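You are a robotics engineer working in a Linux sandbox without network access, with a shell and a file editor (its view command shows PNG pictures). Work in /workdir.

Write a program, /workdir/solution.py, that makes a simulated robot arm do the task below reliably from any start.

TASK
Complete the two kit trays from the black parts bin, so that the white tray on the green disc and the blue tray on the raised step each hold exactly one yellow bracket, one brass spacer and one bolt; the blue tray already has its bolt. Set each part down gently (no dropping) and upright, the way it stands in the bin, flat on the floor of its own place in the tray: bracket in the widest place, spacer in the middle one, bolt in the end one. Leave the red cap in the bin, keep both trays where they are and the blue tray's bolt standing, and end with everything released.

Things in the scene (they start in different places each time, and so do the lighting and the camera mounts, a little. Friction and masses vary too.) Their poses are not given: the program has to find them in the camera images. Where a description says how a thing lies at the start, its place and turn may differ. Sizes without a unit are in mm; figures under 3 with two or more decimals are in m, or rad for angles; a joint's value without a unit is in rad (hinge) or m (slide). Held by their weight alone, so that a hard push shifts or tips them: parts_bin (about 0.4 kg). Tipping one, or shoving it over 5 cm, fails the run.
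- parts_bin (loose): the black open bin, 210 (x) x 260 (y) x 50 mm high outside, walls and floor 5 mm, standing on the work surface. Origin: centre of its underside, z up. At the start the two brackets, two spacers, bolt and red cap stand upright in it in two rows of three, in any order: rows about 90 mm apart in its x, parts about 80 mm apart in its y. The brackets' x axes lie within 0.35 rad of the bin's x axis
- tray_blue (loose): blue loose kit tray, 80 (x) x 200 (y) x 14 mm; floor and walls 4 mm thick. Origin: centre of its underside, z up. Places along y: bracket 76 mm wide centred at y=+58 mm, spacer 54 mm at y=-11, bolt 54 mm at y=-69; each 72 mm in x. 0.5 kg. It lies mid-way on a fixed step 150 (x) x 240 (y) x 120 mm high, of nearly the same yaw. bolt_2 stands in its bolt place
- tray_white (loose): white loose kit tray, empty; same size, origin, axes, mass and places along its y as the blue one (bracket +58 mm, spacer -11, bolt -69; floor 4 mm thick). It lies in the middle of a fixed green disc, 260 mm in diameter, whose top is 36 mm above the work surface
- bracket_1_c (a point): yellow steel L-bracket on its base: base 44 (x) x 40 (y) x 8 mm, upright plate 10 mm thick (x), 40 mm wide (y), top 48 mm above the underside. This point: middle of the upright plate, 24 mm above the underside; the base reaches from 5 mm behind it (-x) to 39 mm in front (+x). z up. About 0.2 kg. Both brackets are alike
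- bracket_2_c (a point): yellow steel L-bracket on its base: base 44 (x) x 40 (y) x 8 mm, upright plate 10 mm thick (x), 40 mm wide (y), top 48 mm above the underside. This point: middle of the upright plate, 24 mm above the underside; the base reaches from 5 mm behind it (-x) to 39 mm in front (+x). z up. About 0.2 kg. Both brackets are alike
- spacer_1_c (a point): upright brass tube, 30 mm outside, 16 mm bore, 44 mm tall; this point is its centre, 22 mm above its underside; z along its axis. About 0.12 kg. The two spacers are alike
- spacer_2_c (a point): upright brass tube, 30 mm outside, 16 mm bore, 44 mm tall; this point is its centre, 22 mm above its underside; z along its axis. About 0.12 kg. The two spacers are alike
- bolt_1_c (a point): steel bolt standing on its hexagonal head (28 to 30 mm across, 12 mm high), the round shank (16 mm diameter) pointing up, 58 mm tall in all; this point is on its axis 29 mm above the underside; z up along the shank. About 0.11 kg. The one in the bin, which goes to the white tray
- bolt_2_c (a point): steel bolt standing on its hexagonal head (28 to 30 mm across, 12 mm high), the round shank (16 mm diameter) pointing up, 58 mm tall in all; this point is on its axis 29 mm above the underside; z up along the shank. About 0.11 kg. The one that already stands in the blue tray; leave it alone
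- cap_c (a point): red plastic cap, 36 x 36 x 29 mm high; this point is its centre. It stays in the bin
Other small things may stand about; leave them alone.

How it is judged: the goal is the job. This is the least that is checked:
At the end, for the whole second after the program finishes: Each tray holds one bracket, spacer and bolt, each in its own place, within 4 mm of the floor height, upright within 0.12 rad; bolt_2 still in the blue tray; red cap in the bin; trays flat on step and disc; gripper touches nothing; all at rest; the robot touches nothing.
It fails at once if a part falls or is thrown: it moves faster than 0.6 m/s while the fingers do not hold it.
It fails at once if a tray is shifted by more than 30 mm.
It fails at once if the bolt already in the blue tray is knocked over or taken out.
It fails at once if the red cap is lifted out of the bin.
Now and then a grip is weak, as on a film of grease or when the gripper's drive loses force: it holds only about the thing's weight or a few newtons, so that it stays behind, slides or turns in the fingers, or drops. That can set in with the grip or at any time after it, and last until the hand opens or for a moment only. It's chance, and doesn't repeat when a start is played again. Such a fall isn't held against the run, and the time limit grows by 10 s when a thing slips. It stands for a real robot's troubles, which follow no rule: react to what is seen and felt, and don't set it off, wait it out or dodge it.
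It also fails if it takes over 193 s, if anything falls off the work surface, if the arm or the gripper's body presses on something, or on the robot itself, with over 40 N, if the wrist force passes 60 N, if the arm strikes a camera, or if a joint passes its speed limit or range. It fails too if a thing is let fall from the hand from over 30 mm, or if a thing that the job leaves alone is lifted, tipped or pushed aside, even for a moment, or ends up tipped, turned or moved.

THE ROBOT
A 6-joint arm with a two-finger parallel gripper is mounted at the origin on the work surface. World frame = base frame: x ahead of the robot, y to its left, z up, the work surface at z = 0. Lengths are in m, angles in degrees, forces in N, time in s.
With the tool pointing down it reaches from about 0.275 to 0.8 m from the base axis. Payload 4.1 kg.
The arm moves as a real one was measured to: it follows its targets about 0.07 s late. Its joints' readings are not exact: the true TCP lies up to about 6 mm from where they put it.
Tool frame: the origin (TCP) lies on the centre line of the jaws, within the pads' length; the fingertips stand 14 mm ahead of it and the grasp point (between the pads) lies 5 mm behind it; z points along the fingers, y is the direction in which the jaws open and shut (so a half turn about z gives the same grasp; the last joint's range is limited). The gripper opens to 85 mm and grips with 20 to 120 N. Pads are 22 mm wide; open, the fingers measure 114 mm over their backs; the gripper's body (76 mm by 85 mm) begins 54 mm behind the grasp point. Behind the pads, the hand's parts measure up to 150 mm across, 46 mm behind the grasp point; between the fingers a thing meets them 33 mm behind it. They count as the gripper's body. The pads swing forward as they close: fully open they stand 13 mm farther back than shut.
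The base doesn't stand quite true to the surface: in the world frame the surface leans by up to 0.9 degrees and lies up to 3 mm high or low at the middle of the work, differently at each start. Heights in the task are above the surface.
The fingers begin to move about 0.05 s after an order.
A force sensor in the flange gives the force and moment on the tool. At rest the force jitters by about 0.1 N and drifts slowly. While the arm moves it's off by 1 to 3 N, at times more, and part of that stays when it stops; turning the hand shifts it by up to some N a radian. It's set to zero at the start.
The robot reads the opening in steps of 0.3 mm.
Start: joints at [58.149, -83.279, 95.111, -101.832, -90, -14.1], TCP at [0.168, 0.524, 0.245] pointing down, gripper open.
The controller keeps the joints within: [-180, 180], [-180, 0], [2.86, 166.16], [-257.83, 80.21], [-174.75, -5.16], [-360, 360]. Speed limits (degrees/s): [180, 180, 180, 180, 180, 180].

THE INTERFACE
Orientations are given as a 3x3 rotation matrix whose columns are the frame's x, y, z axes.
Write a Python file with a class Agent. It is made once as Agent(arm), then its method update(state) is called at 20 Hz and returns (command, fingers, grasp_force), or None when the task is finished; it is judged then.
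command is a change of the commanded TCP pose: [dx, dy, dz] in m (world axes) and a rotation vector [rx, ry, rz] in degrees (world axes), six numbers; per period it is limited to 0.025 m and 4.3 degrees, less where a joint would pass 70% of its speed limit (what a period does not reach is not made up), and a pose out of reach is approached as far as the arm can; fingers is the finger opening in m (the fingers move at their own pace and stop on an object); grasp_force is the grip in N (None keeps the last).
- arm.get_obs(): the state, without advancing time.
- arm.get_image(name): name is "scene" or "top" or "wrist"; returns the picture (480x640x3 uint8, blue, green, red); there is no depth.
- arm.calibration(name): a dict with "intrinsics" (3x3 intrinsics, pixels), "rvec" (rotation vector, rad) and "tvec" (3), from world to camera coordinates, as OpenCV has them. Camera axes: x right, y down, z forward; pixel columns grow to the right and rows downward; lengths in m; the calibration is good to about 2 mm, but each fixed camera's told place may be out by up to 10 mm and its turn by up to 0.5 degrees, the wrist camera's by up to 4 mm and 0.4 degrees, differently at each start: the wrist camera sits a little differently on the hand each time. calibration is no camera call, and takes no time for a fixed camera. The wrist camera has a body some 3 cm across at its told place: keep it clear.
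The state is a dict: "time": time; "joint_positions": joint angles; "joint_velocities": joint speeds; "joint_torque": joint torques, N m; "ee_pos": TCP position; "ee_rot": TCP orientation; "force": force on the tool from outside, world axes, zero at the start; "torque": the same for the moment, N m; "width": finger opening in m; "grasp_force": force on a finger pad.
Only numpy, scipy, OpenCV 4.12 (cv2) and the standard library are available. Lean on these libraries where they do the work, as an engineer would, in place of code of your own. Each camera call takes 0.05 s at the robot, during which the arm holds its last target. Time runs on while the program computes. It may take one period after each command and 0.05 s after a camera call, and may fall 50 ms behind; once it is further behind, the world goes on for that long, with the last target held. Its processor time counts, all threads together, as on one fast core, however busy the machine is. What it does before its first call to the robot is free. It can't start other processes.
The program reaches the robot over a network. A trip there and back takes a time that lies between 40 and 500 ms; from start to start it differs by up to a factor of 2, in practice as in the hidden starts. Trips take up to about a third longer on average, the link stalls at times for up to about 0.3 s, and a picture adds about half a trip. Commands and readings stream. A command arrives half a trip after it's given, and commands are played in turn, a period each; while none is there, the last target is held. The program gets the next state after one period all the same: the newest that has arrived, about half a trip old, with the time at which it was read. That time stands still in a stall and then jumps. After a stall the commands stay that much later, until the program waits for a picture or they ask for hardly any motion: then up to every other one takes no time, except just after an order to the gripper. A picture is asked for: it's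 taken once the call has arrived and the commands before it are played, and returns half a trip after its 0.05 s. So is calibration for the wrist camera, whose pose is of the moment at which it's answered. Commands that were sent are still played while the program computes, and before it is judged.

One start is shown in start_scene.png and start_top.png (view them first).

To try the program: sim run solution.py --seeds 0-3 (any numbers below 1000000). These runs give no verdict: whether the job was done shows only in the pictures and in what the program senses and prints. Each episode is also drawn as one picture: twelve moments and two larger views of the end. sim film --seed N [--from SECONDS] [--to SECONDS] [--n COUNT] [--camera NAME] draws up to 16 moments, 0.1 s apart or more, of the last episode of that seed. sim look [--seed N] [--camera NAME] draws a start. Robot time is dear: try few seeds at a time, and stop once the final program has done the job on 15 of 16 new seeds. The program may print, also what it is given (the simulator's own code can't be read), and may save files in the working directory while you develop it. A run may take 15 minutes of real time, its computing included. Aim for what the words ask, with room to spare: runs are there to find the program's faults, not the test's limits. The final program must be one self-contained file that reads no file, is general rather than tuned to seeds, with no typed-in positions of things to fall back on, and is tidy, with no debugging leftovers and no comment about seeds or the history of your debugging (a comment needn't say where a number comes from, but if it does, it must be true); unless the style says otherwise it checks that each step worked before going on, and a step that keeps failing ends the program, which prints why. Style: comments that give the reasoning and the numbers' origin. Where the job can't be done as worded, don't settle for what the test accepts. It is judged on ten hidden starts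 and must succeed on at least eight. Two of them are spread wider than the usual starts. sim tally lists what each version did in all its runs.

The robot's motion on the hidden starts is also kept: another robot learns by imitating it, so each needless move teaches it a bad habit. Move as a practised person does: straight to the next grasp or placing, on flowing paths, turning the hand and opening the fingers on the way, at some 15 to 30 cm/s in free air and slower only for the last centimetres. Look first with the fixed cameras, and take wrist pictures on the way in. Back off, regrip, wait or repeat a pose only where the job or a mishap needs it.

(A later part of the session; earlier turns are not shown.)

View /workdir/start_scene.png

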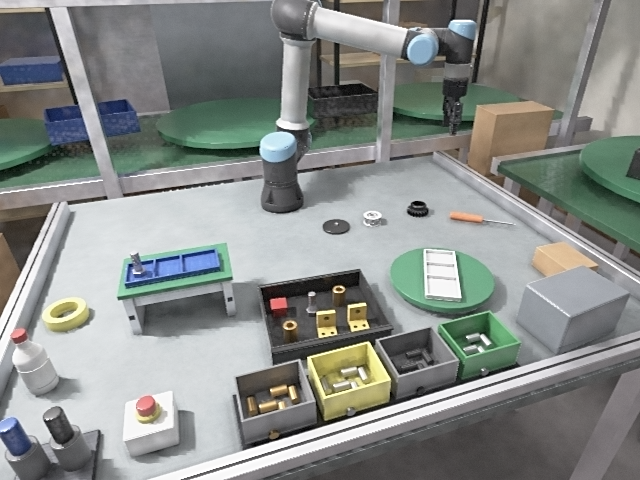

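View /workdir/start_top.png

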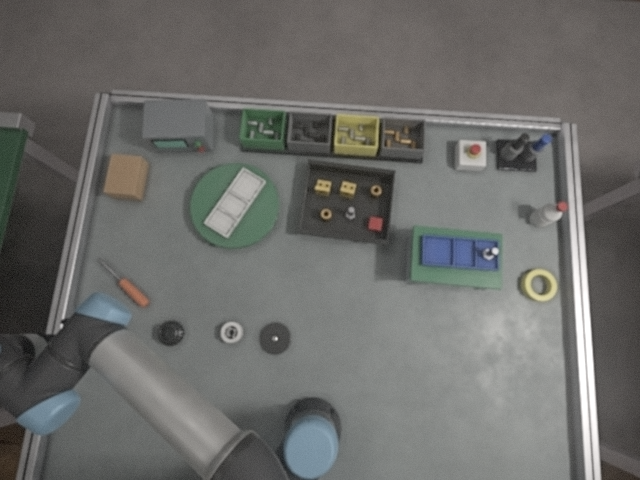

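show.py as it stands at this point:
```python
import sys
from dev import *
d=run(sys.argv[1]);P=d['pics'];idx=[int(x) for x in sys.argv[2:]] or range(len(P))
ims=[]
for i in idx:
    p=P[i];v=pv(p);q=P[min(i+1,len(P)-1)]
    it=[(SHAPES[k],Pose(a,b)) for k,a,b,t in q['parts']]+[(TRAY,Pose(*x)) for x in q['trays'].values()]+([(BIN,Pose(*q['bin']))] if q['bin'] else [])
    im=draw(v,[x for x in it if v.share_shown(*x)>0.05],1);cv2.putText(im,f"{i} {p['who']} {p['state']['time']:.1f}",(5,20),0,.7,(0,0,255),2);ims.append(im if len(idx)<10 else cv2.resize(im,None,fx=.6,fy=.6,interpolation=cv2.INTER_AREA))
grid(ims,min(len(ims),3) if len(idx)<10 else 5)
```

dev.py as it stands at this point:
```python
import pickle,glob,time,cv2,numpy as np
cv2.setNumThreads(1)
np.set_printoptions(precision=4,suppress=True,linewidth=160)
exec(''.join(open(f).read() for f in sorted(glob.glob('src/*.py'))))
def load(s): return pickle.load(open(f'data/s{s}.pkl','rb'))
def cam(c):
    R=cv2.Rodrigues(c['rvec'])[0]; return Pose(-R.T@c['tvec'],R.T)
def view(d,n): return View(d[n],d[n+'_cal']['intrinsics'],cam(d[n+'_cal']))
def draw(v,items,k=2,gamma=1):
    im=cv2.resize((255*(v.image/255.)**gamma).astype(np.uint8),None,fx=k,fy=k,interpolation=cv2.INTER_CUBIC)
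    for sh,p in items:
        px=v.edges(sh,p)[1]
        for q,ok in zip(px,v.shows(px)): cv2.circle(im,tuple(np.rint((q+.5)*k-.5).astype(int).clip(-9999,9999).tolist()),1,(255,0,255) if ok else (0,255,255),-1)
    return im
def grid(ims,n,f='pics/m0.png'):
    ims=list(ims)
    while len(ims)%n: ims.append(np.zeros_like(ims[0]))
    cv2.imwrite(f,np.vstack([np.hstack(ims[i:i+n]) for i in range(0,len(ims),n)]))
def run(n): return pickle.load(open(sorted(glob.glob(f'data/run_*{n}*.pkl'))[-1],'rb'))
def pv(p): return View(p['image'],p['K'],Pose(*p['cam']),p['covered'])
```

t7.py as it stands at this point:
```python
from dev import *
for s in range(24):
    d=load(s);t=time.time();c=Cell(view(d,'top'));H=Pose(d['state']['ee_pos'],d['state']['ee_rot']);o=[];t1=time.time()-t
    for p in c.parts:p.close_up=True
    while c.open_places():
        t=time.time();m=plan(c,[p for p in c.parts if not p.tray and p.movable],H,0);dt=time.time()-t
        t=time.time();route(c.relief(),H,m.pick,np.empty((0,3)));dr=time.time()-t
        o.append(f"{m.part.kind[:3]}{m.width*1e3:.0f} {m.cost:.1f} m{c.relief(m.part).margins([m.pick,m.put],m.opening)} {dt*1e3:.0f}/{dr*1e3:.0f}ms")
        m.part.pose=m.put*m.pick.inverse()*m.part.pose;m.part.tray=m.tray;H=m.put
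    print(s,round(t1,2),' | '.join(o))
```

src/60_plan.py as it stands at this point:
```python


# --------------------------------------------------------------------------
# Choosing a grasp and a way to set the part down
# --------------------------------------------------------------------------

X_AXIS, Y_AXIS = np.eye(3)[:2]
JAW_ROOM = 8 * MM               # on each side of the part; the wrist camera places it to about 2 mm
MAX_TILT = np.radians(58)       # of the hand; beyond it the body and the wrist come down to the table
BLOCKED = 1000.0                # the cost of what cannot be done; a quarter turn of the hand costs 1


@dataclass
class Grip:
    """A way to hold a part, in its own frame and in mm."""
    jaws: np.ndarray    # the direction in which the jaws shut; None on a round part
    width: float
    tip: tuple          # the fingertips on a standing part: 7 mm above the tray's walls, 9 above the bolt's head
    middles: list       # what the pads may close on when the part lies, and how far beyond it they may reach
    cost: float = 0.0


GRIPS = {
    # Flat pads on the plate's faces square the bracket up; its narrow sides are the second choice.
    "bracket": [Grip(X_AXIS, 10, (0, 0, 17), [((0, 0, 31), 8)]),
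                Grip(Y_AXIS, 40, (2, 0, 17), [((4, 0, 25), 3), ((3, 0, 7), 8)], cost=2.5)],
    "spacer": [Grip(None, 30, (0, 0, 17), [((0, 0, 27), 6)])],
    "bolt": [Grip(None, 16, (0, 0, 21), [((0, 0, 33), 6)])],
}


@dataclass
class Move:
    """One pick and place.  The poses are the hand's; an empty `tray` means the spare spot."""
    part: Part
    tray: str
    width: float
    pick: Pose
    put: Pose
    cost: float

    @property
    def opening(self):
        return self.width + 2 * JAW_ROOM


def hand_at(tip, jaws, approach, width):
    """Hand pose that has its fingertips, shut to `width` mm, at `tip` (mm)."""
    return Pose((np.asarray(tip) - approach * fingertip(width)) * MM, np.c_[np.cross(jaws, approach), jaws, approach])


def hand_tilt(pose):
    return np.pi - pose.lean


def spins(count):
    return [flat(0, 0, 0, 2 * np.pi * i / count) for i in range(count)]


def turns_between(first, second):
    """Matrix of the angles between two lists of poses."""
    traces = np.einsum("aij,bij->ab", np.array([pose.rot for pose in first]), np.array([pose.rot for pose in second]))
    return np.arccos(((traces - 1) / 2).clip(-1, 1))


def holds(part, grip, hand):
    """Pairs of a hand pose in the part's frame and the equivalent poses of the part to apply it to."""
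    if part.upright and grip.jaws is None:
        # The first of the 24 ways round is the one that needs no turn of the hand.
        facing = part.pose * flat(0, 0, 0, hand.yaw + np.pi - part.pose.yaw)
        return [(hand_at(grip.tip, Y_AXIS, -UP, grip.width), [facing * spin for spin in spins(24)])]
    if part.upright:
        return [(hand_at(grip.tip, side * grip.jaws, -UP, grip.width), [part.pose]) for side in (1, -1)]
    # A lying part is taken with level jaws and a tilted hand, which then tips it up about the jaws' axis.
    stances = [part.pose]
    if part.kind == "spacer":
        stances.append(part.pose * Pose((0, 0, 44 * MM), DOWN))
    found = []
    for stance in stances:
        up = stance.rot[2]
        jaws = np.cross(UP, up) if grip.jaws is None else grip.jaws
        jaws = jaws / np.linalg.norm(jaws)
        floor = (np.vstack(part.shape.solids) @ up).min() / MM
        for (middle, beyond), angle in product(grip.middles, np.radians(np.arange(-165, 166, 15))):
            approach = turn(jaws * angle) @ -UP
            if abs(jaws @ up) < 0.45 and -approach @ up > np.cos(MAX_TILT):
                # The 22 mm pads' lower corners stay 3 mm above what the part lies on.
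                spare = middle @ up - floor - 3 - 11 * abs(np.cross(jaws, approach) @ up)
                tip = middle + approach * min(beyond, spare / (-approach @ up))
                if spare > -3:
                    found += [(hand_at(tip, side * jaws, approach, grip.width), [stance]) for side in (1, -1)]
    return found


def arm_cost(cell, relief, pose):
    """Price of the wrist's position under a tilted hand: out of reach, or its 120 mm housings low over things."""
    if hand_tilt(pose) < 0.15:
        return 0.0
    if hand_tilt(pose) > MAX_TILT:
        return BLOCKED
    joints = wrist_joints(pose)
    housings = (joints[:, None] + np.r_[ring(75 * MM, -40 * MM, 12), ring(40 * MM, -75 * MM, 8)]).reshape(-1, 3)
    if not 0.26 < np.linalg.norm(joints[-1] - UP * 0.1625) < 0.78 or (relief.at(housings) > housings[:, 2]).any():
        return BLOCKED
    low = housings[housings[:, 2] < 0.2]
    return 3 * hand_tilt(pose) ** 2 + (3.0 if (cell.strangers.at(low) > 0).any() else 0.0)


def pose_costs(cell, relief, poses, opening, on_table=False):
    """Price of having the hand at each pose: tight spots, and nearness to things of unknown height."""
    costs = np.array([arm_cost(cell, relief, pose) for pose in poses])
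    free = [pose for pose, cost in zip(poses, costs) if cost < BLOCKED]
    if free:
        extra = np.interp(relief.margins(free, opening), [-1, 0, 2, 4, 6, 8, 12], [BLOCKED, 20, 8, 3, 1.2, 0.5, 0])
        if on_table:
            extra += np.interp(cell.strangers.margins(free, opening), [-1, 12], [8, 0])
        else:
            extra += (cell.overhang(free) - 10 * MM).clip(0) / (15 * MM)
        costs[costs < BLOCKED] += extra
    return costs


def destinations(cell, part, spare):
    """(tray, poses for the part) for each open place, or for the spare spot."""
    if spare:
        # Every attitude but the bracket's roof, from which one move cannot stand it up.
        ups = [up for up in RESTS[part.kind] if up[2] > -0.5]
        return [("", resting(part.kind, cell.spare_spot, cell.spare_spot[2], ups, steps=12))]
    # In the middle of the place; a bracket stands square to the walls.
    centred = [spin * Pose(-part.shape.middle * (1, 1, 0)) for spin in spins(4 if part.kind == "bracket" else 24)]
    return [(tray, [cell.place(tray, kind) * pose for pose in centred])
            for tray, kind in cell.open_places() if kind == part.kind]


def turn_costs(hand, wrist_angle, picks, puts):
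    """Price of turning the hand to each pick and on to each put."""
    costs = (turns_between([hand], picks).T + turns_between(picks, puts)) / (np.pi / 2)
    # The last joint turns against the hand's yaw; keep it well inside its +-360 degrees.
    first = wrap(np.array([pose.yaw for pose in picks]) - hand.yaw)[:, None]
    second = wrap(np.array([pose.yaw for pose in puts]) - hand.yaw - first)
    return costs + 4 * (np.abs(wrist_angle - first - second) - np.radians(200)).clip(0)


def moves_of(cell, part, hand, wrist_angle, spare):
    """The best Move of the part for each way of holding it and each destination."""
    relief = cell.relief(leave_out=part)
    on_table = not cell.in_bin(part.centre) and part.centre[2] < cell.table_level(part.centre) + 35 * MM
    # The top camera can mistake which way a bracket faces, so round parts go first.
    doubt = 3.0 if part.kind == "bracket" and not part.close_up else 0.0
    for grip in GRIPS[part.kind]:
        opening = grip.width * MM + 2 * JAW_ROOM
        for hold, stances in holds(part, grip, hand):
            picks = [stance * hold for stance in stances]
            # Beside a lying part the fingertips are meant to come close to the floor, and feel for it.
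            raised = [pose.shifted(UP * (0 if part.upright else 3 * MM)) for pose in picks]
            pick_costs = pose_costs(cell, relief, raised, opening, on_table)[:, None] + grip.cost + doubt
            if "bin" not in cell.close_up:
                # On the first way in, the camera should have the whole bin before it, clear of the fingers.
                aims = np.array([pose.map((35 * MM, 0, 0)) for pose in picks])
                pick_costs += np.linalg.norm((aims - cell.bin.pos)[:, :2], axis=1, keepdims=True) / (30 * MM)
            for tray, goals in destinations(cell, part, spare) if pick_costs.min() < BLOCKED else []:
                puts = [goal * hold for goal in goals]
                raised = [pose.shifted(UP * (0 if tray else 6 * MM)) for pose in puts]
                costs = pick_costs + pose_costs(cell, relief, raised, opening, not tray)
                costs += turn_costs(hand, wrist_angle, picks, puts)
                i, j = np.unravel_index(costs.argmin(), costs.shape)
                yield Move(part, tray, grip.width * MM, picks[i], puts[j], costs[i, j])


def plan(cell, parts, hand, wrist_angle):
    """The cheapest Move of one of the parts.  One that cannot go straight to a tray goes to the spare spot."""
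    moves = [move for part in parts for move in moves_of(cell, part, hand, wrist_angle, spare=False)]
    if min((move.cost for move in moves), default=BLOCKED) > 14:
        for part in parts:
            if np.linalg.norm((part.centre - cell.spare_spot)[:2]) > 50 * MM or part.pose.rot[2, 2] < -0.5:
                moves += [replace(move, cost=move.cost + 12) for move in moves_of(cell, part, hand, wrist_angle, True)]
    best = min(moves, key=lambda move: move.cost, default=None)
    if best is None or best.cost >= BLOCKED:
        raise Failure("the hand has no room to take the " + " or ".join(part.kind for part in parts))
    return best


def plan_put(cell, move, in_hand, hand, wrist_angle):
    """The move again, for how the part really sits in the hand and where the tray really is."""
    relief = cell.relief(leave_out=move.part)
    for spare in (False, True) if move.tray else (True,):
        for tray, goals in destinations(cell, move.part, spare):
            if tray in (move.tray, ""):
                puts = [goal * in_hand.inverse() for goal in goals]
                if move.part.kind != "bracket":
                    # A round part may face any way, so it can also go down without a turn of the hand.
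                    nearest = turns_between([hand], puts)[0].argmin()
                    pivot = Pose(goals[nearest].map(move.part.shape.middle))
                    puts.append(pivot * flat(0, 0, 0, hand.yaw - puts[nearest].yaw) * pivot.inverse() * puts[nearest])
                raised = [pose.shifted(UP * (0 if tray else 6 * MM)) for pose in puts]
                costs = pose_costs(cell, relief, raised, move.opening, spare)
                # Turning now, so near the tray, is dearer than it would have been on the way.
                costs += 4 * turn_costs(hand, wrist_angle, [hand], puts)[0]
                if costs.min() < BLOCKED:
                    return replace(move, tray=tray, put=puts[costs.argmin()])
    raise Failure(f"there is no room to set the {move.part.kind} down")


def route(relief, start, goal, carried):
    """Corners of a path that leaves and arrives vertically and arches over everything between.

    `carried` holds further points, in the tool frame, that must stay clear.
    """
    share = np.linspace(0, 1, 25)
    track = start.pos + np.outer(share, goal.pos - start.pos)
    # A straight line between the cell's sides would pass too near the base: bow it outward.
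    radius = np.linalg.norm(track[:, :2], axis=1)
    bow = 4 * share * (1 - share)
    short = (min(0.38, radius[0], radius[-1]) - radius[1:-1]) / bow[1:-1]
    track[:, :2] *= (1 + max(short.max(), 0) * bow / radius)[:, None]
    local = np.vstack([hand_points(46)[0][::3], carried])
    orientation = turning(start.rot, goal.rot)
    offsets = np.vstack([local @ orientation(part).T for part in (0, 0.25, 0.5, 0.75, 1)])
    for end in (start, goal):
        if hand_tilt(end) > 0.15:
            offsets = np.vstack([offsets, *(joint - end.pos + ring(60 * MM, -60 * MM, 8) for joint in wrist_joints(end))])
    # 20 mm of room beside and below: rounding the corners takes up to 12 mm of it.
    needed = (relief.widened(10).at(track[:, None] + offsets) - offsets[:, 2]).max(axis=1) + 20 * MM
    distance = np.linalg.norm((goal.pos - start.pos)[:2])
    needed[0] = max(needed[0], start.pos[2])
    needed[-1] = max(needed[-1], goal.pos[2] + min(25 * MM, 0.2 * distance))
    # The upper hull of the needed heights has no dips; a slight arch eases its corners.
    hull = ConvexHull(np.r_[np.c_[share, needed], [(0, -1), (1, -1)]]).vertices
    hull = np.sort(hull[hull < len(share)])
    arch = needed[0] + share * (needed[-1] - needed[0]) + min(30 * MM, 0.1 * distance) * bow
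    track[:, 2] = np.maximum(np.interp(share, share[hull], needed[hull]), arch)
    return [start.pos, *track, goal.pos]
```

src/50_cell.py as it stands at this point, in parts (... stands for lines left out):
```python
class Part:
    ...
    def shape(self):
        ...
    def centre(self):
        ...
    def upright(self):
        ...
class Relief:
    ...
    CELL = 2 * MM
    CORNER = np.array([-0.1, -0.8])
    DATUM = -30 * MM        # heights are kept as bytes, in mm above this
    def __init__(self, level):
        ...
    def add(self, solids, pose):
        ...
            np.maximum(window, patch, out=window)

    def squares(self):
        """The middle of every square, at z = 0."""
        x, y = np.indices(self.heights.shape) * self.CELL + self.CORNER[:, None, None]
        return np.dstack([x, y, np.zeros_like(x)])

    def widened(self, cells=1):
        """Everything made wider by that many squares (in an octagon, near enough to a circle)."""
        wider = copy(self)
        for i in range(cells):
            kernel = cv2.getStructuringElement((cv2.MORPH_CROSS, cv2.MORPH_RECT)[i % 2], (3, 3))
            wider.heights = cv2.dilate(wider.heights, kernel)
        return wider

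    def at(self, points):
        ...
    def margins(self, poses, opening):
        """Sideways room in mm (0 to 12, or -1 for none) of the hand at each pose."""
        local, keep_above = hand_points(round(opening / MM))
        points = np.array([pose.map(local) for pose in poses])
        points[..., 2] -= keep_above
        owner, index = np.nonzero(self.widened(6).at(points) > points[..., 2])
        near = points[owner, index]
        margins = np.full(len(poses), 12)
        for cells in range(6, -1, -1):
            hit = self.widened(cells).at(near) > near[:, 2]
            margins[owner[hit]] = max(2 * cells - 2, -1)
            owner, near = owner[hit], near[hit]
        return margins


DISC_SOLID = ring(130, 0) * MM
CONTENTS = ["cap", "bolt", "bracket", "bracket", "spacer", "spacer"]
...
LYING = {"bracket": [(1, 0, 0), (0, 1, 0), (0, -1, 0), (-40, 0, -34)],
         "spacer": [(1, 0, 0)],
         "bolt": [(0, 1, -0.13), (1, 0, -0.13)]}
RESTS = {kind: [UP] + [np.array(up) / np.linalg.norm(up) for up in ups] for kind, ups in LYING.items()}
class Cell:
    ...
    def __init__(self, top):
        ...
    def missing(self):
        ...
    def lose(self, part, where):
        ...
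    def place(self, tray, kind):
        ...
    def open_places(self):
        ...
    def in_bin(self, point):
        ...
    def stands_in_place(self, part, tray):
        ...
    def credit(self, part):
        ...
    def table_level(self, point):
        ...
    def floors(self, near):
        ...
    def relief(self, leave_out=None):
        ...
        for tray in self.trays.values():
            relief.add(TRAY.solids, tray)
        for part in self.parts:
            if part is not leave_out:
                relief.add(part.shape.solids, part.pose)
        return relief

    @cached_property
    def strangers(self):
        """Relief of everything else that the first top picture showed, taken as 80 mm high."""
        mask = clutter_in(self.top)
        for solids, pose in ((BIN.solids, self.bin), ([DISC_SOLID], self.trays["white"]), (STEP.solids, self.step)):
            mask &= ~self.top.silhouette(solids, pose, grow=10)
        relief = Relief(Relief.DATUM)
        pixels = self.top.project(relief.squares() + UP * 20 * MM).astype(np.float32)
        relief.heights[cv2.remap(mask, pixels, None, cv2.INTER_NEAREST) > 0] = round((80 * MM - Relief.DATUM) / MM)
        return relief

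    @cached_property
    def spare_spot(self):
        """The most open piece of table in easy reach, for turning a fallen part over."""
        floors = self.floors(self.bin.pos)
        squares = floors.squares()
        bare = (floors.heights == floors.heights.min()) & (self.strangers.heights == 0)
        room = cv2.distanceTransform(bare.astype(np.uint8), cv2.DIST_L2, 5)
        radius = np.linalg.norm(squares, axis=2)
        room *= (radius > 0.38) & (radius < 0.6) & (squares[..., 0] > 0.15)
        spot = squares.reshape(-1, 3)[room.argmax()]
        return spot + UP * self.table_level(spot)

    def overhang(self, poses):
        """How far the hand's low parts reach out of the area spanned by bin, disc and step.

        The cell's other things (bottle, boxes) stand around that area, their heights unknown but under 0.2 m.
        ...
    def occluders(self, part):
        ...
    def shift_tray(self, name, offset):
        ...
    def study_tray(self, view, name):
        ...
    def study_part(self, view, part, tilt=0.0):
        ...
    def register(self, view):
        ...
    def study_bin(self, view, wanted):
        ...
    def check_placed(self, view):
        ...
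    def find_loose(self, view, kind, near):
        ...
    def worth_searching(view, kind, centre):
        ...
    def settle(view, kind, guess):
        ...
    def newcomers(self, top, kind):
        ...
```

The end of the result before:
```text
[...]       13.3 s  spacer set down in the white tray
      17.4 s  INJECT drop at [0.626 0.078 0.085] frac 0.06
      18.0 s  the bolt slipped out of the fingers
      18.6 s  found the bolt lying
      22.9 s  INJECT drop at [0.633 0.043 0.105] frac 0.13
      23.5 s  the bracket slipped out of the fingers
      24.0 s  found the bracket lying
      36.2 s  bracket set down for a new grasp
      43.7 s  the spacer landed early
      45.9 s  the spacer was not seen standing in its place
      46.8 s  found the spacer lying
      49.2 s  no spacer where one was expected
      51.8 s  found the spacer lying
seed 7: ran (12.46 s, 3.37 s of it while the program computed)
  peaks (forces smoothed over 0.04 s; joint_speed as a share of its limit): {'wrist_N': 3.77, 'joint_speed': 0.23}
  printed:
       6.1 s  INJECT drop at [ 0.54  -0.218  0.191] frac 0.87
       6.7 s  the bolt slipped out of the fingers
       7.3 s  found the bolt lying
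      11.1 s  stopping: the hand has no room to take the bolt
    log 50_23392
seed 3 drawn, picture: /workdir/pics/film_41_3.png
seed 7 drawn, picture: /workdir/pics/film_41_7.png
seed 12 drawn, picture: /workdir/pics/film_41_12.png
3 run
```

```bash
cd /workdir; ls -la data/run_58_23394.pkl; rm data/run_58_23394.pkl; python3 show.py 23392; sim film --seed 12 --from 13 --to 52 --n 16 --camera wrist; sim film --seed 3 --from 18 --to 59.3 --n 16 --camera wrist
```

View /workdir/pics/m0.png

View /workdir/pics/part_12_0.png

View /workdir/pics/part_3_0.png

```text
-rw-r--r-- 1 agent agent 67108864 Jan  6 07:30 data/run_58_23394.pkl
picture: /workdir/pics/part_1_12.png
picture: /workdir/pics/part_2_3.png
```

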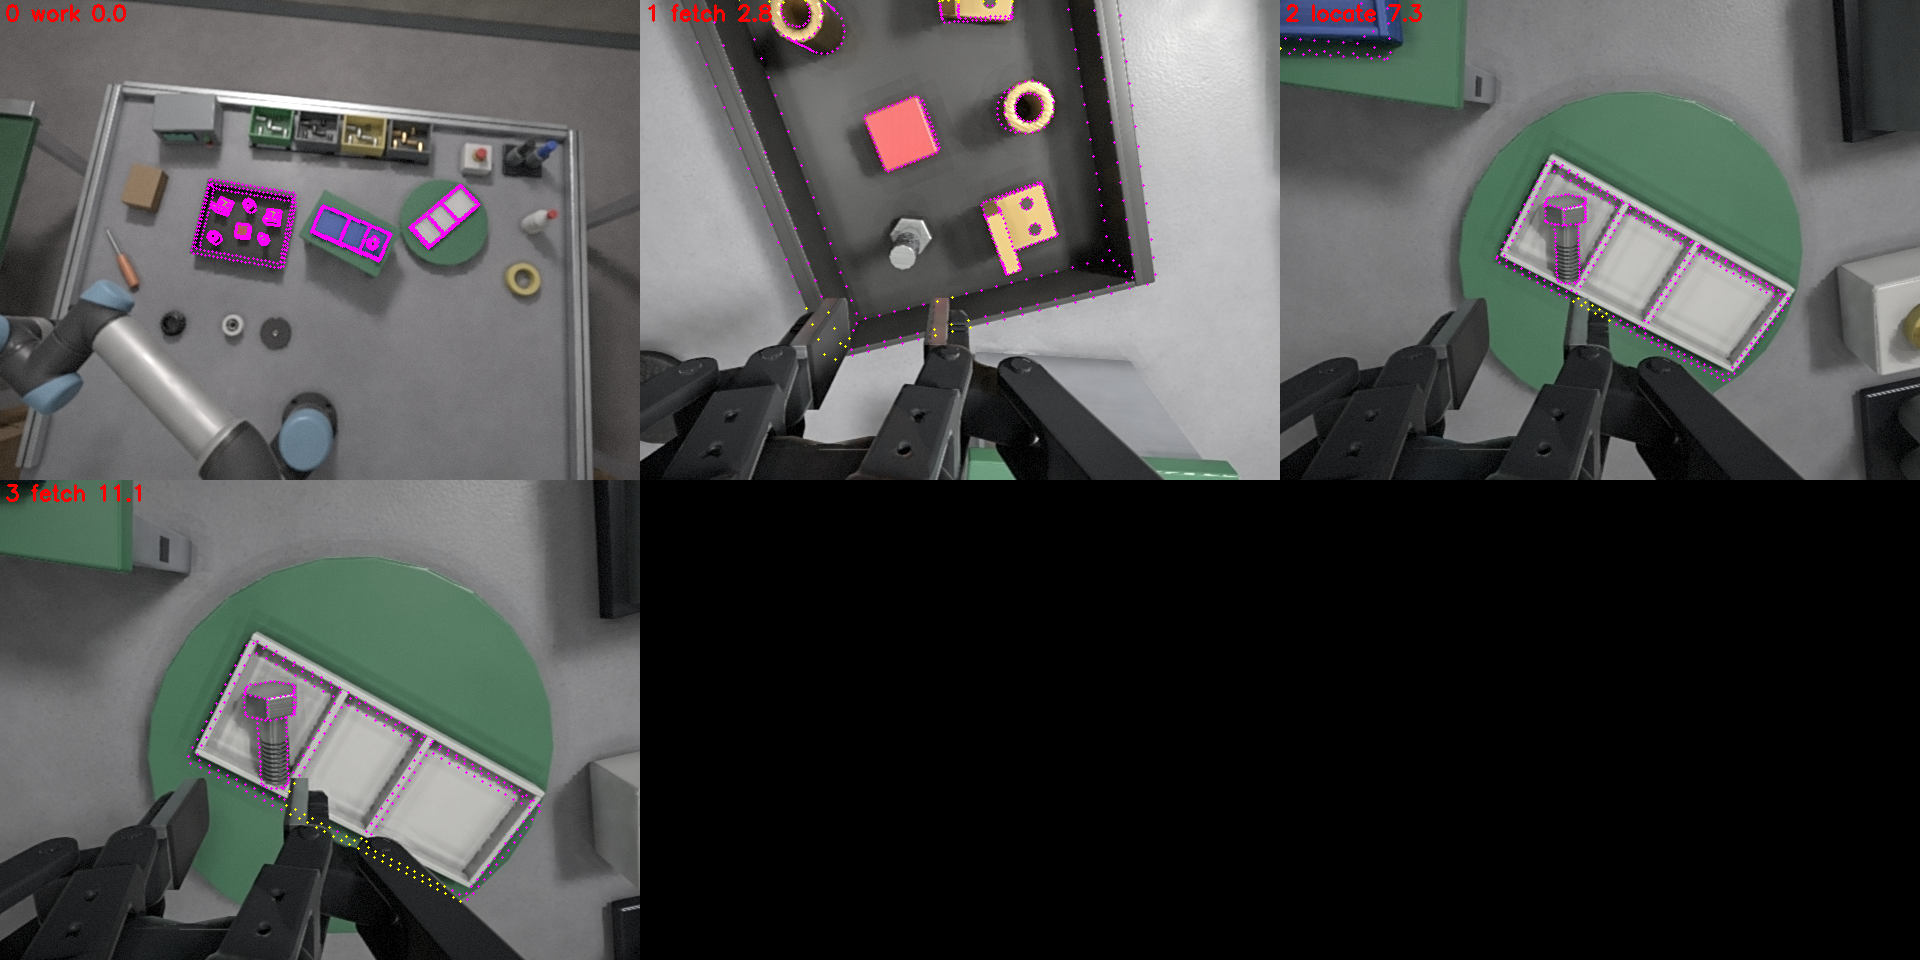

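```text
The path /workdir/pics/part_12_0.png does not exist. Please provide a valid path.
```

```text
The path /workdir/pics/part_3_0.png does not exist. Please provide a valid path.
```

View /workdir/pics/part_1_12.png

View /workdir/pics/part_2_3.png

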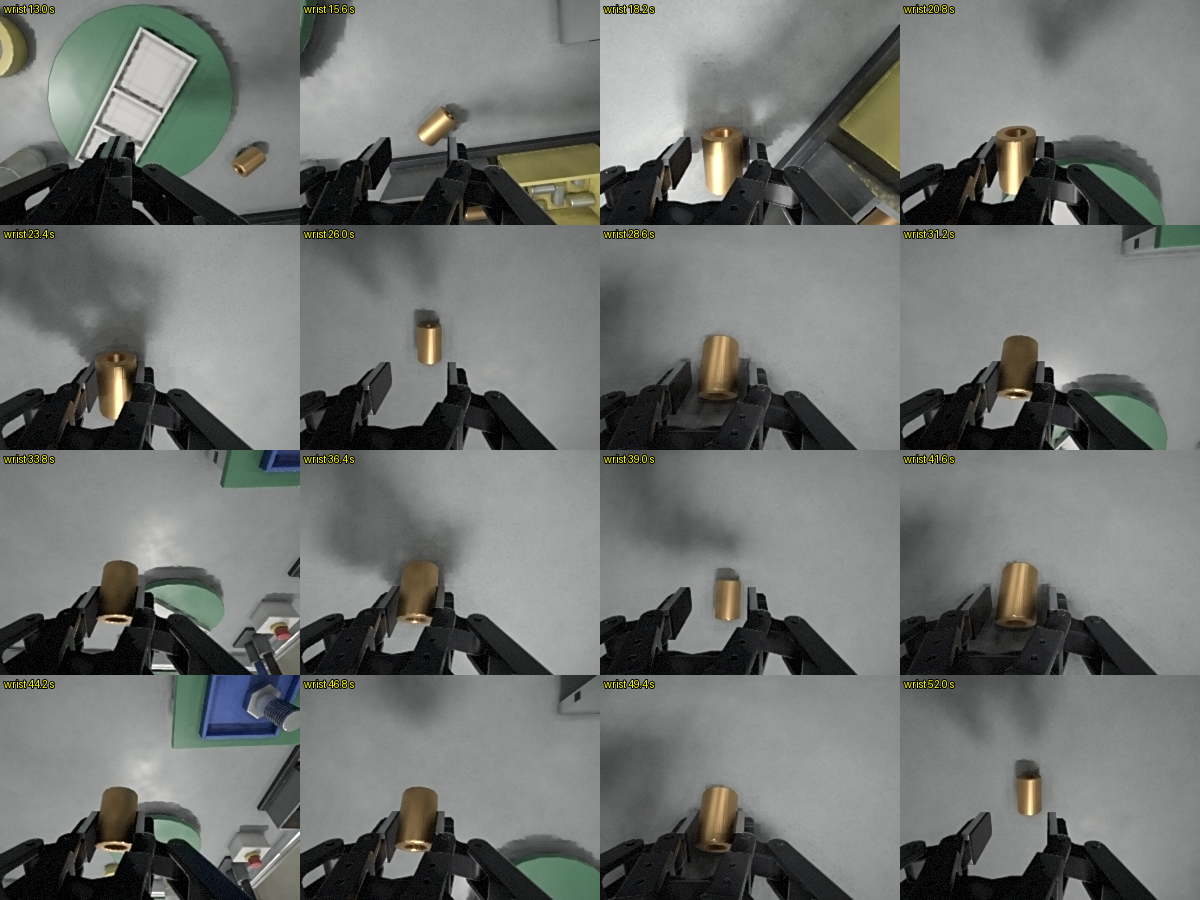

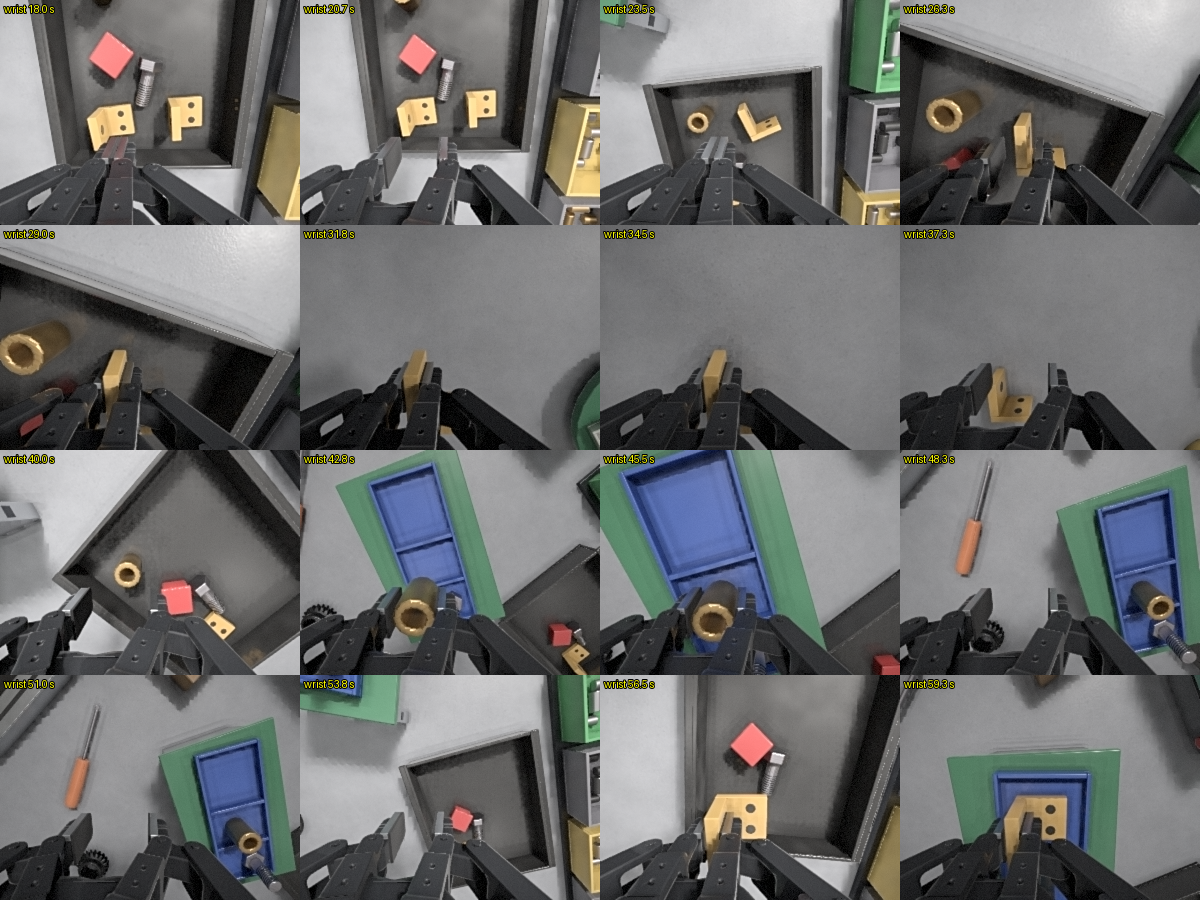

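```bash
cd /workdir; python3 - <<'E'
s=open('src/60_plan.py').read()
a=s.index("X_AXIS, Y_AXIS");b=s.index("def hand_at")
s=s[:a]+'''X_AXIS, Y_AXIS = np.eye(3)[:2]
# Room in mm between each open pad and the part, and its price; the wrist camera places a part to about 2 mm.
JAW_ROOMS = ((8, 0.0), (4, 3.0))
MAX_TILT = np.radians(58)       # of the hand; beyond it the body and the wrist come down to the table
BLOCKED = 1000.0                # the cost of what cannot be done; a quarter turn of the hand costs 1


@dataclass
class Grip:
    """A way to hold a part, in its own frame and in mm."""
    jaws: np.ndarray    # the direction in which the jaws shut; None for across a round part
    width: float
    point: tuple        # where the fingertips go on a standing part; what the pads close on of a lying one
    cost: float = 0.0


# The fingertips stay 7 mm above the tray's walls and 9 mm above the bolt's head.
STANDING_GRIPS = {
    # Flat pads on the plate's faces square the bracket up; its narrow sides are the second choice.
    "bracket": [Grip(X_AXIS, 10, (0, 0, 17)), Grip(Y_AXIS, 40, (2, 0, 17), 2.5)],
    "spacer": [Grip(None, 30, (0, 0, 17))],
    "bolt": [Grip(None, 16, (0, 0, 21))],
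}
# The first of each suit standing the part up; the dearer ones get it out of a tight spot.
LYING_GRIPS = {
    "bracket": [Grip(X_AXIS, 10, (0, 0, 31)), Grip(Y_AXIS, 40, (3, 0, 27), 0.5), Grip(Y_AXIS, 40, (4, 0, 6), 1),
                Grip(UP, 8, (26, 0, 4), 2)],
    "spacer": [Grip(None, 30, (0, 0, 29)), Grip(None, 30, (0, 0, 20), 1), Grip(UP, 44, (0, 0, 22), 2)],
    "bolt": [Grip(None, 16, (0, 0, 34)), Grip(None, 16, (0, 0, 26), 1), Grip(None, 16, (0, 0, 45), 2),
             Grip(None, 28, (0, 0, 6), 3), Grip(UP, 58, (0, 0, 29), 4)],
}


@dataclass
class Move:
    """One pick and place."""
    part: Part
    hold: Pose          # the hand in the frame of the part...
    stance: Pose        # ...or of one of its look-alike poses
    width: float
    opening: float
    cost: float
    tray: str = ""      # empty for the spare spot
    put: Pose = None    # the hand as it sets the part down

    @property
    def pick(self):
        return self.stance * self.hold


'''+s[b:]
a=s.index("def holds");b=s.index("def arm_cost")
s=s[:a]+'''def standing_holds(part, hand):
    """(grip, hand in the part's frame, look-alike pose of the part, cost) from straight above."""
    for grip in STANDING_GRIPS[part.kind]:
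        if grip.jaws is None:
            # The first of the 24 ways round is the one that needs no turn of the hand.
            facing = part.pose * flat(0, 0, 0, hand.yaw + np.pi - part.pose.yaw)
            hold = hand_at(grip.point, Y_AXIS, -UP, grip.width)
            yield from ((grip, hold, facing * spin, 0.0) for spin in spins(24))
        else:
            yield from ((grip, hand_at(grip.point, side * grip.jaws, -UP, grip.width), part.pose, 0.0) for side in (1, -1))


def lying_holds(part):
    """The same for a lying part: the jaws are level, and a hand tilted about their axis can tip it up."""
    stances = [part.pose] + ([part.pose * SPACER_FLIP] if part.kind == "spacer" else [])
    for stance, grip in product(stances, LYING_GRIPS[part.kind]):
        up = stance.rot[2]
        jaws = np.cross(UP, up) if grip.jaws is None else grip.jaws
        jaws = jaws / (np.linalg.norm(jaws) + 1e-9)
        if abs(jaws @ up) > 0.45:
            continue
        down = -(up - (up @ jaws) * jaws) / np.linalg.norm(np.cross(up, jaws))
        height = grip.point @ up - (np.vstack(part.shape.solids) @ up).min() / MM
        for angle in np.radians([0, -18, 18, -35, 35, -45, 45, -54, 54]):
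            approach = turn(jaws * angle) @ down
            # The 22 mm pads' lower corner goes up to 14 mm below the point, but stays 3 mm above the
            # floor, or else 12 mm, above a tray's walls.
            for depth, cost in ((min(14, height - 3), 0.0), (height - 12, 3.0)):
                if 2 < depth <= 14:
                    tip = grip.point + approach * (depth - 11 * abs(np.sin(angle))) / np.cos(angle)
                    for side in (1, -1) if depth > 9 * abs(np.sin(angle)) else ():
                        yield grip, hand_at(tip, side * jaws, approach, grip.width), stance, cost


'''+s[b:]
a=s.index("def destinations");b=s.index("def route")
s=s[:a]+'''def in_places(cell, part):
    """(tray, poses of the part, cost) for each open place: in the middle, a bracket square to the walls."""
    centred = [spin * Pose(-part.shape.middle * (1, 1, 0)) for spin in spins(4 if part.kind == "bracket" else 24)]
    return [(tray, [cell.place(tray, kind) * pose for pose in centred], 0.0)
            for tray, kind in cell.open_places() if kind == part.kind]


def at_spare_spot(cell, part, hold, may_lie):
    """The same for the spare spot: standing if the hold allows, else lying with room for a better grasp."""
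    ups = [(UP, 12.0)]
    if may_lie and part.kind == "bracket":
        # Not as a roof, from which one move cannot stand it up.
        ups += [(up, 20.0) for up in RESTS["bracket"][1:] if up[2] > -0.5]
    elif may_lie and abs(hold.rot[2, 2]) < 0.99:
        side = -hold.rot[:2, 2] / np.linalg.norm(hold.rot[:2, 2])
        slope = RESTS[part.kind][1][2]
        ups.append((np.r_[side * np.sqrt(1 - slope ** 2), slope], 20.0))
    spot = cell.spare_spot
    return [("", [pose * spin for pose in resting(part.kind, spot, spot[2], [up], steps=12)
                  for spin in spins(min(REPEATS[part.kind], 12) if up is UP else 1)], cost)
            for up, cost in ups if -hold.rot[:, 2] @ up > np.cos(MAX_TILT)]


def turn_costs(hand, wrist_angle, pick, puts):
    """Price of turning the hand from the pick to each put."""
    # The last joint turns against the hand's yaw; keep it well inside its +-360 degrees.
    final = wrist_angle - wrap(pick.yaw - hand.yaw) - wrap(np.array([pose.yaw for pose in puts]) - pick.yaw)
    return turns_between([pick], puts)[0] / (np.pi / 2) + 4 * (np.abs(final) - np.radians(200)).clip(0)


def priced_picks(cell, relief, part, hand):
    """Moves of the part with the price of the pick alone, cheapest first."""
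    on_table = not cell.in_bin(part.centre) and part.centre[2] < cell.table_level(part.centre) + 35 * MM
    by_opening = {}
    for grip, hold, stance, cost in standing_holds(part, hand) if part.upright else lying_holds(part):
        for room, price in JAW_ROOMS:
            move = Move(part, hold, stance, grip.width * MM, (grip.width + 2 * room) * MM, grip.cost + cost + price)
            by_opening.setdefault(move.opening, []).append(move)
    for opening, moves in by_opening.items():
        picks = [move.pick for move in moves]
        # Beside a lying part the fingertips are meant to come close to the floor, and feel for it.
        raised = [pose.shifted(UP * (0 if part.upright else 2 * MM)) for pose in picks]
        costs = pose_costs(cell, relief, raised, opening, on_table) + turns_between([hand], picks)[0] / (np.pi / 2)
        if "bin" not in cell.close_up:
            # On the first way in, the camera should have the whole bin before it, clear of the fingers.
            aims = np.array([pose.map((35 * MM, 0, 0)) for pose in picks])
            costs += np.linalg.norm((aims - cell.bin.pos)[:, :2], axis=1) / (30 * MM)
        for move, cost in zip(moves, costs):
            # The top camera can mistake which way a bracket faces, so round parts go first.
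            move.cost += cost + (3.0 if part.kind == "bracket" and not part.close_up else 0.0)
    return sorted(sum(by_opening.values(), []), key=lambda move: move.cost)


def put_costs(cell, relief, tray, puts, opening):
    # At the spare spot the fingertips may be as low as they were at the pick.
    return pose_costs(cell, relief, [pose.shifted(UP * (0 if tray else 8 * MM)) for pose in puts], opening, not tray)


def plan(cell, parts, hand, wrist_angle):
    """The cheapest Move of one of the parts, or None.  The spare spot is the dear way out."""
    best, limit = None, BLOCKED
    reliefs = {part: cell.relief(leave_out=part) for part in parts}
    picks = sorted((move for part in parts for move in priced_picks(cell, reliefs[part], part, hand)),
                   key=lambda move: move.cost)
    priced = {}
    for spare, move in product((False, True), picks):
        part = move.part
        if move.cost + 12 * spare >= limit or (spare and part.upright):
            continue
        key = (spare, id(move.hold), move.opening)
        if key not in priced:
            if spare:
                # Lying down again only helps if the part is not there already, or is a roof.
                may_lie = np.linalg.norm((part.centre - cell.spare_spot)[:2]) > 50 * MM or part.pose.rot[2, 2] < -0.5
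                goals = at_spare_spot(cell, part, move.hold, may_lie)
            else:
                goals = in_places(cell, part) if -move.hold.rot[2, 2] > np.cos(MAX_TILT) else []
            options = [(tray, [pose * move.hold for pose in poses], cost)
                       for tray, poses, cost in goals if move.cost + cost < limit]
            priced[key] = [(tray, puts, cost + put_costs(cell, reliefs[part], tray, puts, move.opening))
                           for tray, puts, cost in options]
        for tray, puts, costs in priced[key]:
            costs = move.cost + costs + turn_costs(hand, wrist_angle, move.pick, puts)
            if costs.min() < limit:
                limit = costs.min()
                best = replace(move, cost=limit, tray=tray, put=puts[costs.argmin()])
    return best


def plan_put(cell, move, in_hand, hand, wrist_angle):
    """The move again, for how the part really sits in the hand and where the tray really is."""
    part, hold = move.part, in_hand.inverse()
    relief = cell.relief(leave_out=part)
    best, limit = None, BLOCKED
    for spare in (False, True):
        if limit < 12:
            break
        for tray, goals, cost in at_spare_spot(cell, part, hold, True) if spare else in_places(cell, part):
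            puts = [goal * hold for goal in goals]
            if part.kind != "bracket":
                # A round part may face any way, so it can also go down without a turn of the hand.
                i = turns_between([hand], puts)[0].argmin()
                pivot = Pose(goals[i].map(part.shape.middle))
                puts.append(pivot * flat(0, 0, 0, hand.yaw - puts[i].yaw) * pivot.inverse() * puts[i])
            # Changing course now, so near the end, is dearer than it would have been on the way.
            costs = cost + put_costs(cell, relief, tray, puts, move.opening) + 4 * turn_costs(hand, wrist_angle, hand, puts)
            costs += 10 * (tray != move.tray)
            if costs.min() < limit:
                limit, best = costs.min(), replace(move, tray=tray, put=puts[costs.argmin()])
    if best is None:
        raise Failure(f"there is no room to set the {part.kind} down")
    return best


'''+s[b:]
s=s.replace("BLOCKED = 1000.0 ","SPACER_FLIP = Pose((0, 0, 44 * MM), DOWN)   # the tube stands as well on either end\nBLOCKED = 1000.0 ")
open('src/60_plan.py','w').write(s)

s=open('src/50_cell.py').read()
a=s.index("    def widened(");b=s.index("    def at(")
s=s[:a]+'''    @cached_property
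    def widened(self):
        """The finished relief with everything made wider by 0 to 10 squares (in octagons, for circles)."""
        reliefs = [self]
        for i in range(10):
            kernel = cv2.getStructuringElement((cv2.MORPH_CROSS, cv2.MORPH_RECT)[i % 2], (3, 3))
            reliefs.append(copy(self))
            reliefs[-1].heights = cv2.dilate(reliefs[-2].heights, kernel)
        return reliefs

'''+s[b:]
s=s.replace("self.widened(6)","self.widened[6]").replace("self.widened(cells)","self.widened[cells]")
s=s.replace('''        points = np.array([pose.map(local) for pose in poses])
        points[..., 2] -= keep_above
''','''        # What lies behind the TCP by more than this stays above everything, even with the hand tilted.
        low = local[:, 2] > min(pose.pos[2] for pose in poses) - 0.2 if all(pose.lean > 3 for pose in poses) else ...
        points = np.array([pose.map(local[low]) for pose in poses])
        points[..., 2] -= keep_above[low]
''') if 0 else s
open('src/50_cell.py','w').write(s)
s=open('src/60_plan.py').read()
s=s.replace("relief.widened(10)","relief.widened[10]")
open('src/60_plan.py','w').write(s)
E
cat > t13.py <<'E'
from dev import *
import sys
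rng=np.random.default_rng(int(sys.argv[1]));res={}
for it in range(int(sys.argv[2])):
    s=rng.integers(24);d=load(s);c=Cell(view(d,'top'));c.close_up|={'bin','white','blue'}
    for p in c.parts:p.close_up=True
    kind=['bracket','spacer','bolt'][it%3];part=next(p for p in c.parts if p.kind==kind and p.movable)
    where=rng.choice(['bin','white','blue','table']);ui=rng.integers(1,len(RESTS[kind]))
    for _ in range(999):
        if where=='bin': xy=c.bin.map((rng.uniform(-.09,.09),rng.uniform(-.115,.115),0))
        elif where=='table':
            t=c.trays[rng.choice(['white','blue'])].pos;xy=c.bin.pos+(t-c.bin.pos)*rng.uniform()+rng.normal(0,.06,3)
        else: xy=c.trays[where].map((rng.uniform(-.07,.07),rng.uniform(-.1,.1),0))
        lv=c.floors(xy).at(xy)
        if where=='table' and lv>.003: continue
        part.pose=resting(kind,xy,lv,[RESTS[kind][ui]])[rng.integers(24)]
        pts=part.pose.map(np.vstack([surface_points(x,.004) for x in part.shape.solids]))
        if np.abs(c.relief(part).at(pts)-lv).max()<.0015:break
    H=Pose(part.centre+UP*.15,turn(UP*rng.uniform(-3,3))@DOWN);o=[]
    for k in range(4):
        t=time.time();m=plan(c,[part],H,0);dt=time.time()-t
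        if m is None:o.append('NONE');break
        o.append(f'{m.tray or "spare"} w{m.width*1e3:.0f}/{m.opening*1e3:.0f} c{m.cost:.1f} t{np.degrees(hand_tilt(m.pick)):.0f}>{np.degrees(hand_tilt(m.put)):.0f} {dt:.2f}s')
        part.pose=m.put*m.hold.inverse();H=m.put
        if m.tray:break
    print(s,kind,ui,where,c.spare_spot[:2].round(2),' | '.join(o))
E
python3 t13.py 0 60; python3 t7.py | head -4
```

```text
20 bracket 3 blue [ 0.15 -0.41] white w10/18 c10.7 t54>36 0.13s
16 spacer 1 blue [ 0.15 -0.35] blue w30/46 c6.7 t45>45 0.13s
5 bolt 1 blue [ 0.15 -0.35] white w16/32 c14.9 t45>52 0.14s
13 bracket 2 white [ 0.15 -0.46] blue w10/26 c7.2 t35>55 0.07s
23 spacer 1 table [ 0.15 -0.53] spare w30/46 c21.3 t0>0 0.11s | white w30/46 c5.2 t45>45 0.14s
14 bolt 1 bin [ 0.15 -0.46] spare w16/32 c23.3 t0>0 0.09s | white w16/32 c9.0 t45>52 0.09s
16 bracket 2 table [ 0.15 -0.35] white w10/26 c9.5 t54>36 0.08s
17 spacer 1 table [ 0.15 -0.35] NONE
17 bolt 1 bin [ 0.15 -0.35] spare w16/32 c21.1 t0>0 0.10s | white w16/32 c6.4 t45>52 0.09s
14 bracket 4 white [ 0.15 -0.46] NONE
7 spacer 1 white [ 0.15 -0.38] white w30/46 c16.2 t45>45 0.15s
23 bolt 1 white [ 0.15 -0.53] white w16/32 c22.3 t45>52 0.11s
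11 bracket 1 bin [ 0.18 -0.34] spare w40/56 c21.9 t0>0 0.09s | spare w40/56 c18.4 t35>55 0.03s | white w10/26 c1.4 t0>0 0.01s
14 spacer 1 bin [ 0.15 -0.46] NONE
8 bolt 1 blue [ 0.15 -0.49] white w16/24 c15.0 t54>43 0.09s
16 bracket 1 blue [ 0.15 -0.35] spare w8/24 c22.1 t0>0 0.08s | NONE
14 spacer 1 table [ 0.15 -0.46] blue w30/46 c5.7 t35>55 0.16s
10 bolt 2 bin [ 0.15 -0.35] spare w16/32 c22.7 t18>18 0.10s | white w16/32 c6.0 t54>43 0.10s
20 bracket 3 bin [ 0.15 -0.41] spare w8/16 c36.5 t35>35 0.10s | blue w10/26 c5.7 t45>45 0.04s
2 spacer 1 white [ 0.15 -0.42] white w30/46 c9.7 t35>55 0.18s
4 bolt 2 white [ 0.15 -0.5 ] spare w28/44 c27.0 t0>0 0.09s | white w16/32 c7.1 t45>52 0.08s
13 bracket 1 bin [ 0.15 -0.46] spare w8/24 c22.8 t0>0 0.07s | spare w40/56 c18.9 t35>55 0.04s | white w10/26 c1.3 t0>0 0.01s
17 spacer 1 table [ 0.15 -0.35] white w30/46 c23.9 t35>55 0.13s
2 bolt 2 bin [ 0.15 -0.42] spare w16/32 c21.5 t0>0 0.09s | NONE
16 bracket 4 bin [ 0.15 -0.35] NONE
6 spacer 1 bin [ 0.15 -0.35] blue w30/46 c14.2 t35>55 0.12s
14 bolt 2 table [ 0.15 -0.46] white w16/32 c9.1 t54>43 0.11s
16 bracket 2 bin [ 0.15 -0.35] NONE
21 spacer 1 blue [ 0.15 -0.35] spare w30/46 c23.8 t0>0 0.10s | white w30/46 c5.2 t45>45 0.10s
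3 bolt 1 table [ 0.15 -0.45] white w16/32 c14.6 t45>52 0.11s
16 bracket 4 table [ 0.15 -0.35] NONE
15 spacer 1 table [ 0.15 -0.35] spare w44/60 c25.4 t0>0 0.11s | white w30/46 c5.8 t45>45 0.15s
21 bolt 1 white [ 0.15 -0.35] spare w58/74 c24.8 t19>7 0.09s | white w16/32 c6.5 t45>52 0.08s
12 bracket 3 blue [ 0.15 -0.36] blue w10/26 c8.4 t45>45 0.07s
14 spacer 1 blue [ 0.15 -0.46] spare w30/46 c24.0 t0>0 0.11s | white w30/46 c5.2 t45>45 0.24s
4 bolt 2 blue [ 0.15 -0.5 ] spare w28/44 c26.7 t0>0 0.12s | white w16/32 c9.1 t45>52 0.09s
2 bracket 4 white [ 0.15 -0.42] NONE
7 spacer 1 white [ 0.15 -0.38] white w30/46 c8.9 t35>55 0.13s
20 bolt 2 white [ 0.15 -0.41] spare w28/44 c27.2 t0>0 0.11s | white w16/32 c5.9 t45>52 0.10s
22 bracket 3 white [ 0.15 -0.44] blue w10/26 c8.5 t45>45 0.08s
20 spacer 1 blue [ 0.15 -0.41] white w30/46 c9.3 t35>55 0.17s
12 bolt 1 white [ 0.15 -0.36] white w16/24 c22.7 t45>52 0.09s
18 bracket 4 bin [ 0.15 -0.42] NONE
7 spacer 1 blue [ 0.15 -0.38] spare w30/46 c23.6 t0>0 0.11s | blue w30/46 c5.2 t45>45 0.23s
7 bolt 2 bin [ 0.15 -0.38] spare w28/44 c24.0 t0>0 0.09s | white w16/32 c6.3 t54>43 0.09s
23 bracket 4 table [ 0.15 -0.53] NONE
4 spacer 1 white [ 0.15 -0.5 ] spare w30/46 c23.8 t0>0 0.09s | white w30/46 c5.3 t35>55 0.13s
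16 bolt 1 white [ 0.15 -0.35] spare w28/44 c26.4 t0>0 0.08s | NONE
11 bracket 2 blue [ 0.18 -0.34] white w10/26 c8.2 t45>45 0.07s
15 spacer 1 bin [ 0.15 -0.35] spare w44/52 c33.8 t18>0 0.10s | white w30/46 c5.8 t45>45 0.16s
8 bolt 1 blue [ 0.15 -0.49] spare w28/44 c26.4 t0>0 0.08s | white w16/32 c8.9 t45>52 0.07s
23 bracket 4 white [ 0.15 -0.53] NONE
1 spacer 1 bin [ 0.15 -0.47] spare w30/46 c20.6 t0>0 0.10s | white w30/46 c8.2 t45>45 0.14s
22 bolt 1 white [ 0.15 -0.44] spare w58/74 c24.9 t19>7 0.10s | white w16/32 c9.6 t45>52 0.11s
19 bracket 1 table [ 0.15 -0.41] spare w8/24 c28.2 t0>0 0.07s | NONE
5 spacer 1 blue [ 0.15 -0.35] spare w44/60 c23.1 t0>0 0.11s | blue w30/46 c5.8 t45>45 0.16s
17 bolt 2 bin [ 0.15 -0.35] white w16/24 c21.0 t45>52 0.10s
4 bracket 1 blue [ 0.15 -0.5 ] spare w8/24 c22.6 t0>0 0.08s | spare w40/56 c18.9 t35>55 0.04s | white w10/26 c1.2 t0>0 0.01s
1 spacer 1 bin [ 0.15 -0.47] spare w30/46 c29.2 t18>18 0.09s | white w30/46 c5.4 t45>45 0.19s
21 bolt 1 table [ 0.15 -0.35] spare w16/32 c20.4 t0>0 0.09s | white w16/32 c5.9 t45>52 0.09s
0 0.14 bol16 1.6 m[12 12] 92/5ms | bra10 2.0 m[12 12] 25/4ms | bra10 2.4 m[12 12] 19/5ms | spa30 2.3 m[12 12] 18/5ms | spa30 3.4 m[12 12] 9/5ms
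1 0.14 bol16 1.4 m[12 12] 31/5ms | bra10 1.4 m[12 12] 24/4ms | spa30 2.5 m[12 12] 22/4ms | bra10 3.9 m[12 12] 11/4ms | spa30 4.0 m[ 6 12] 9/4ms
2 0.23 bra10 2.2 m[12 12] 31/5ms | spa30 2.1 m[12 12] 28/5ms | spa30 2.3 m[12 12] 20/5ms | bol16 2.3 m[12 12] 13/5ms | bra10 4.8 m[12 12] 5/5ms
3 0.15 spa30 2.4 m[10 12] 29/3ms | bol16 2.2 m[12 12] 25/4ms | spa30 2.6 m[12 12] 16/4ms | bra10 4.3 m[12 12] 12/3ms | bra10 3.4 m[12 12] 4/3ms
```

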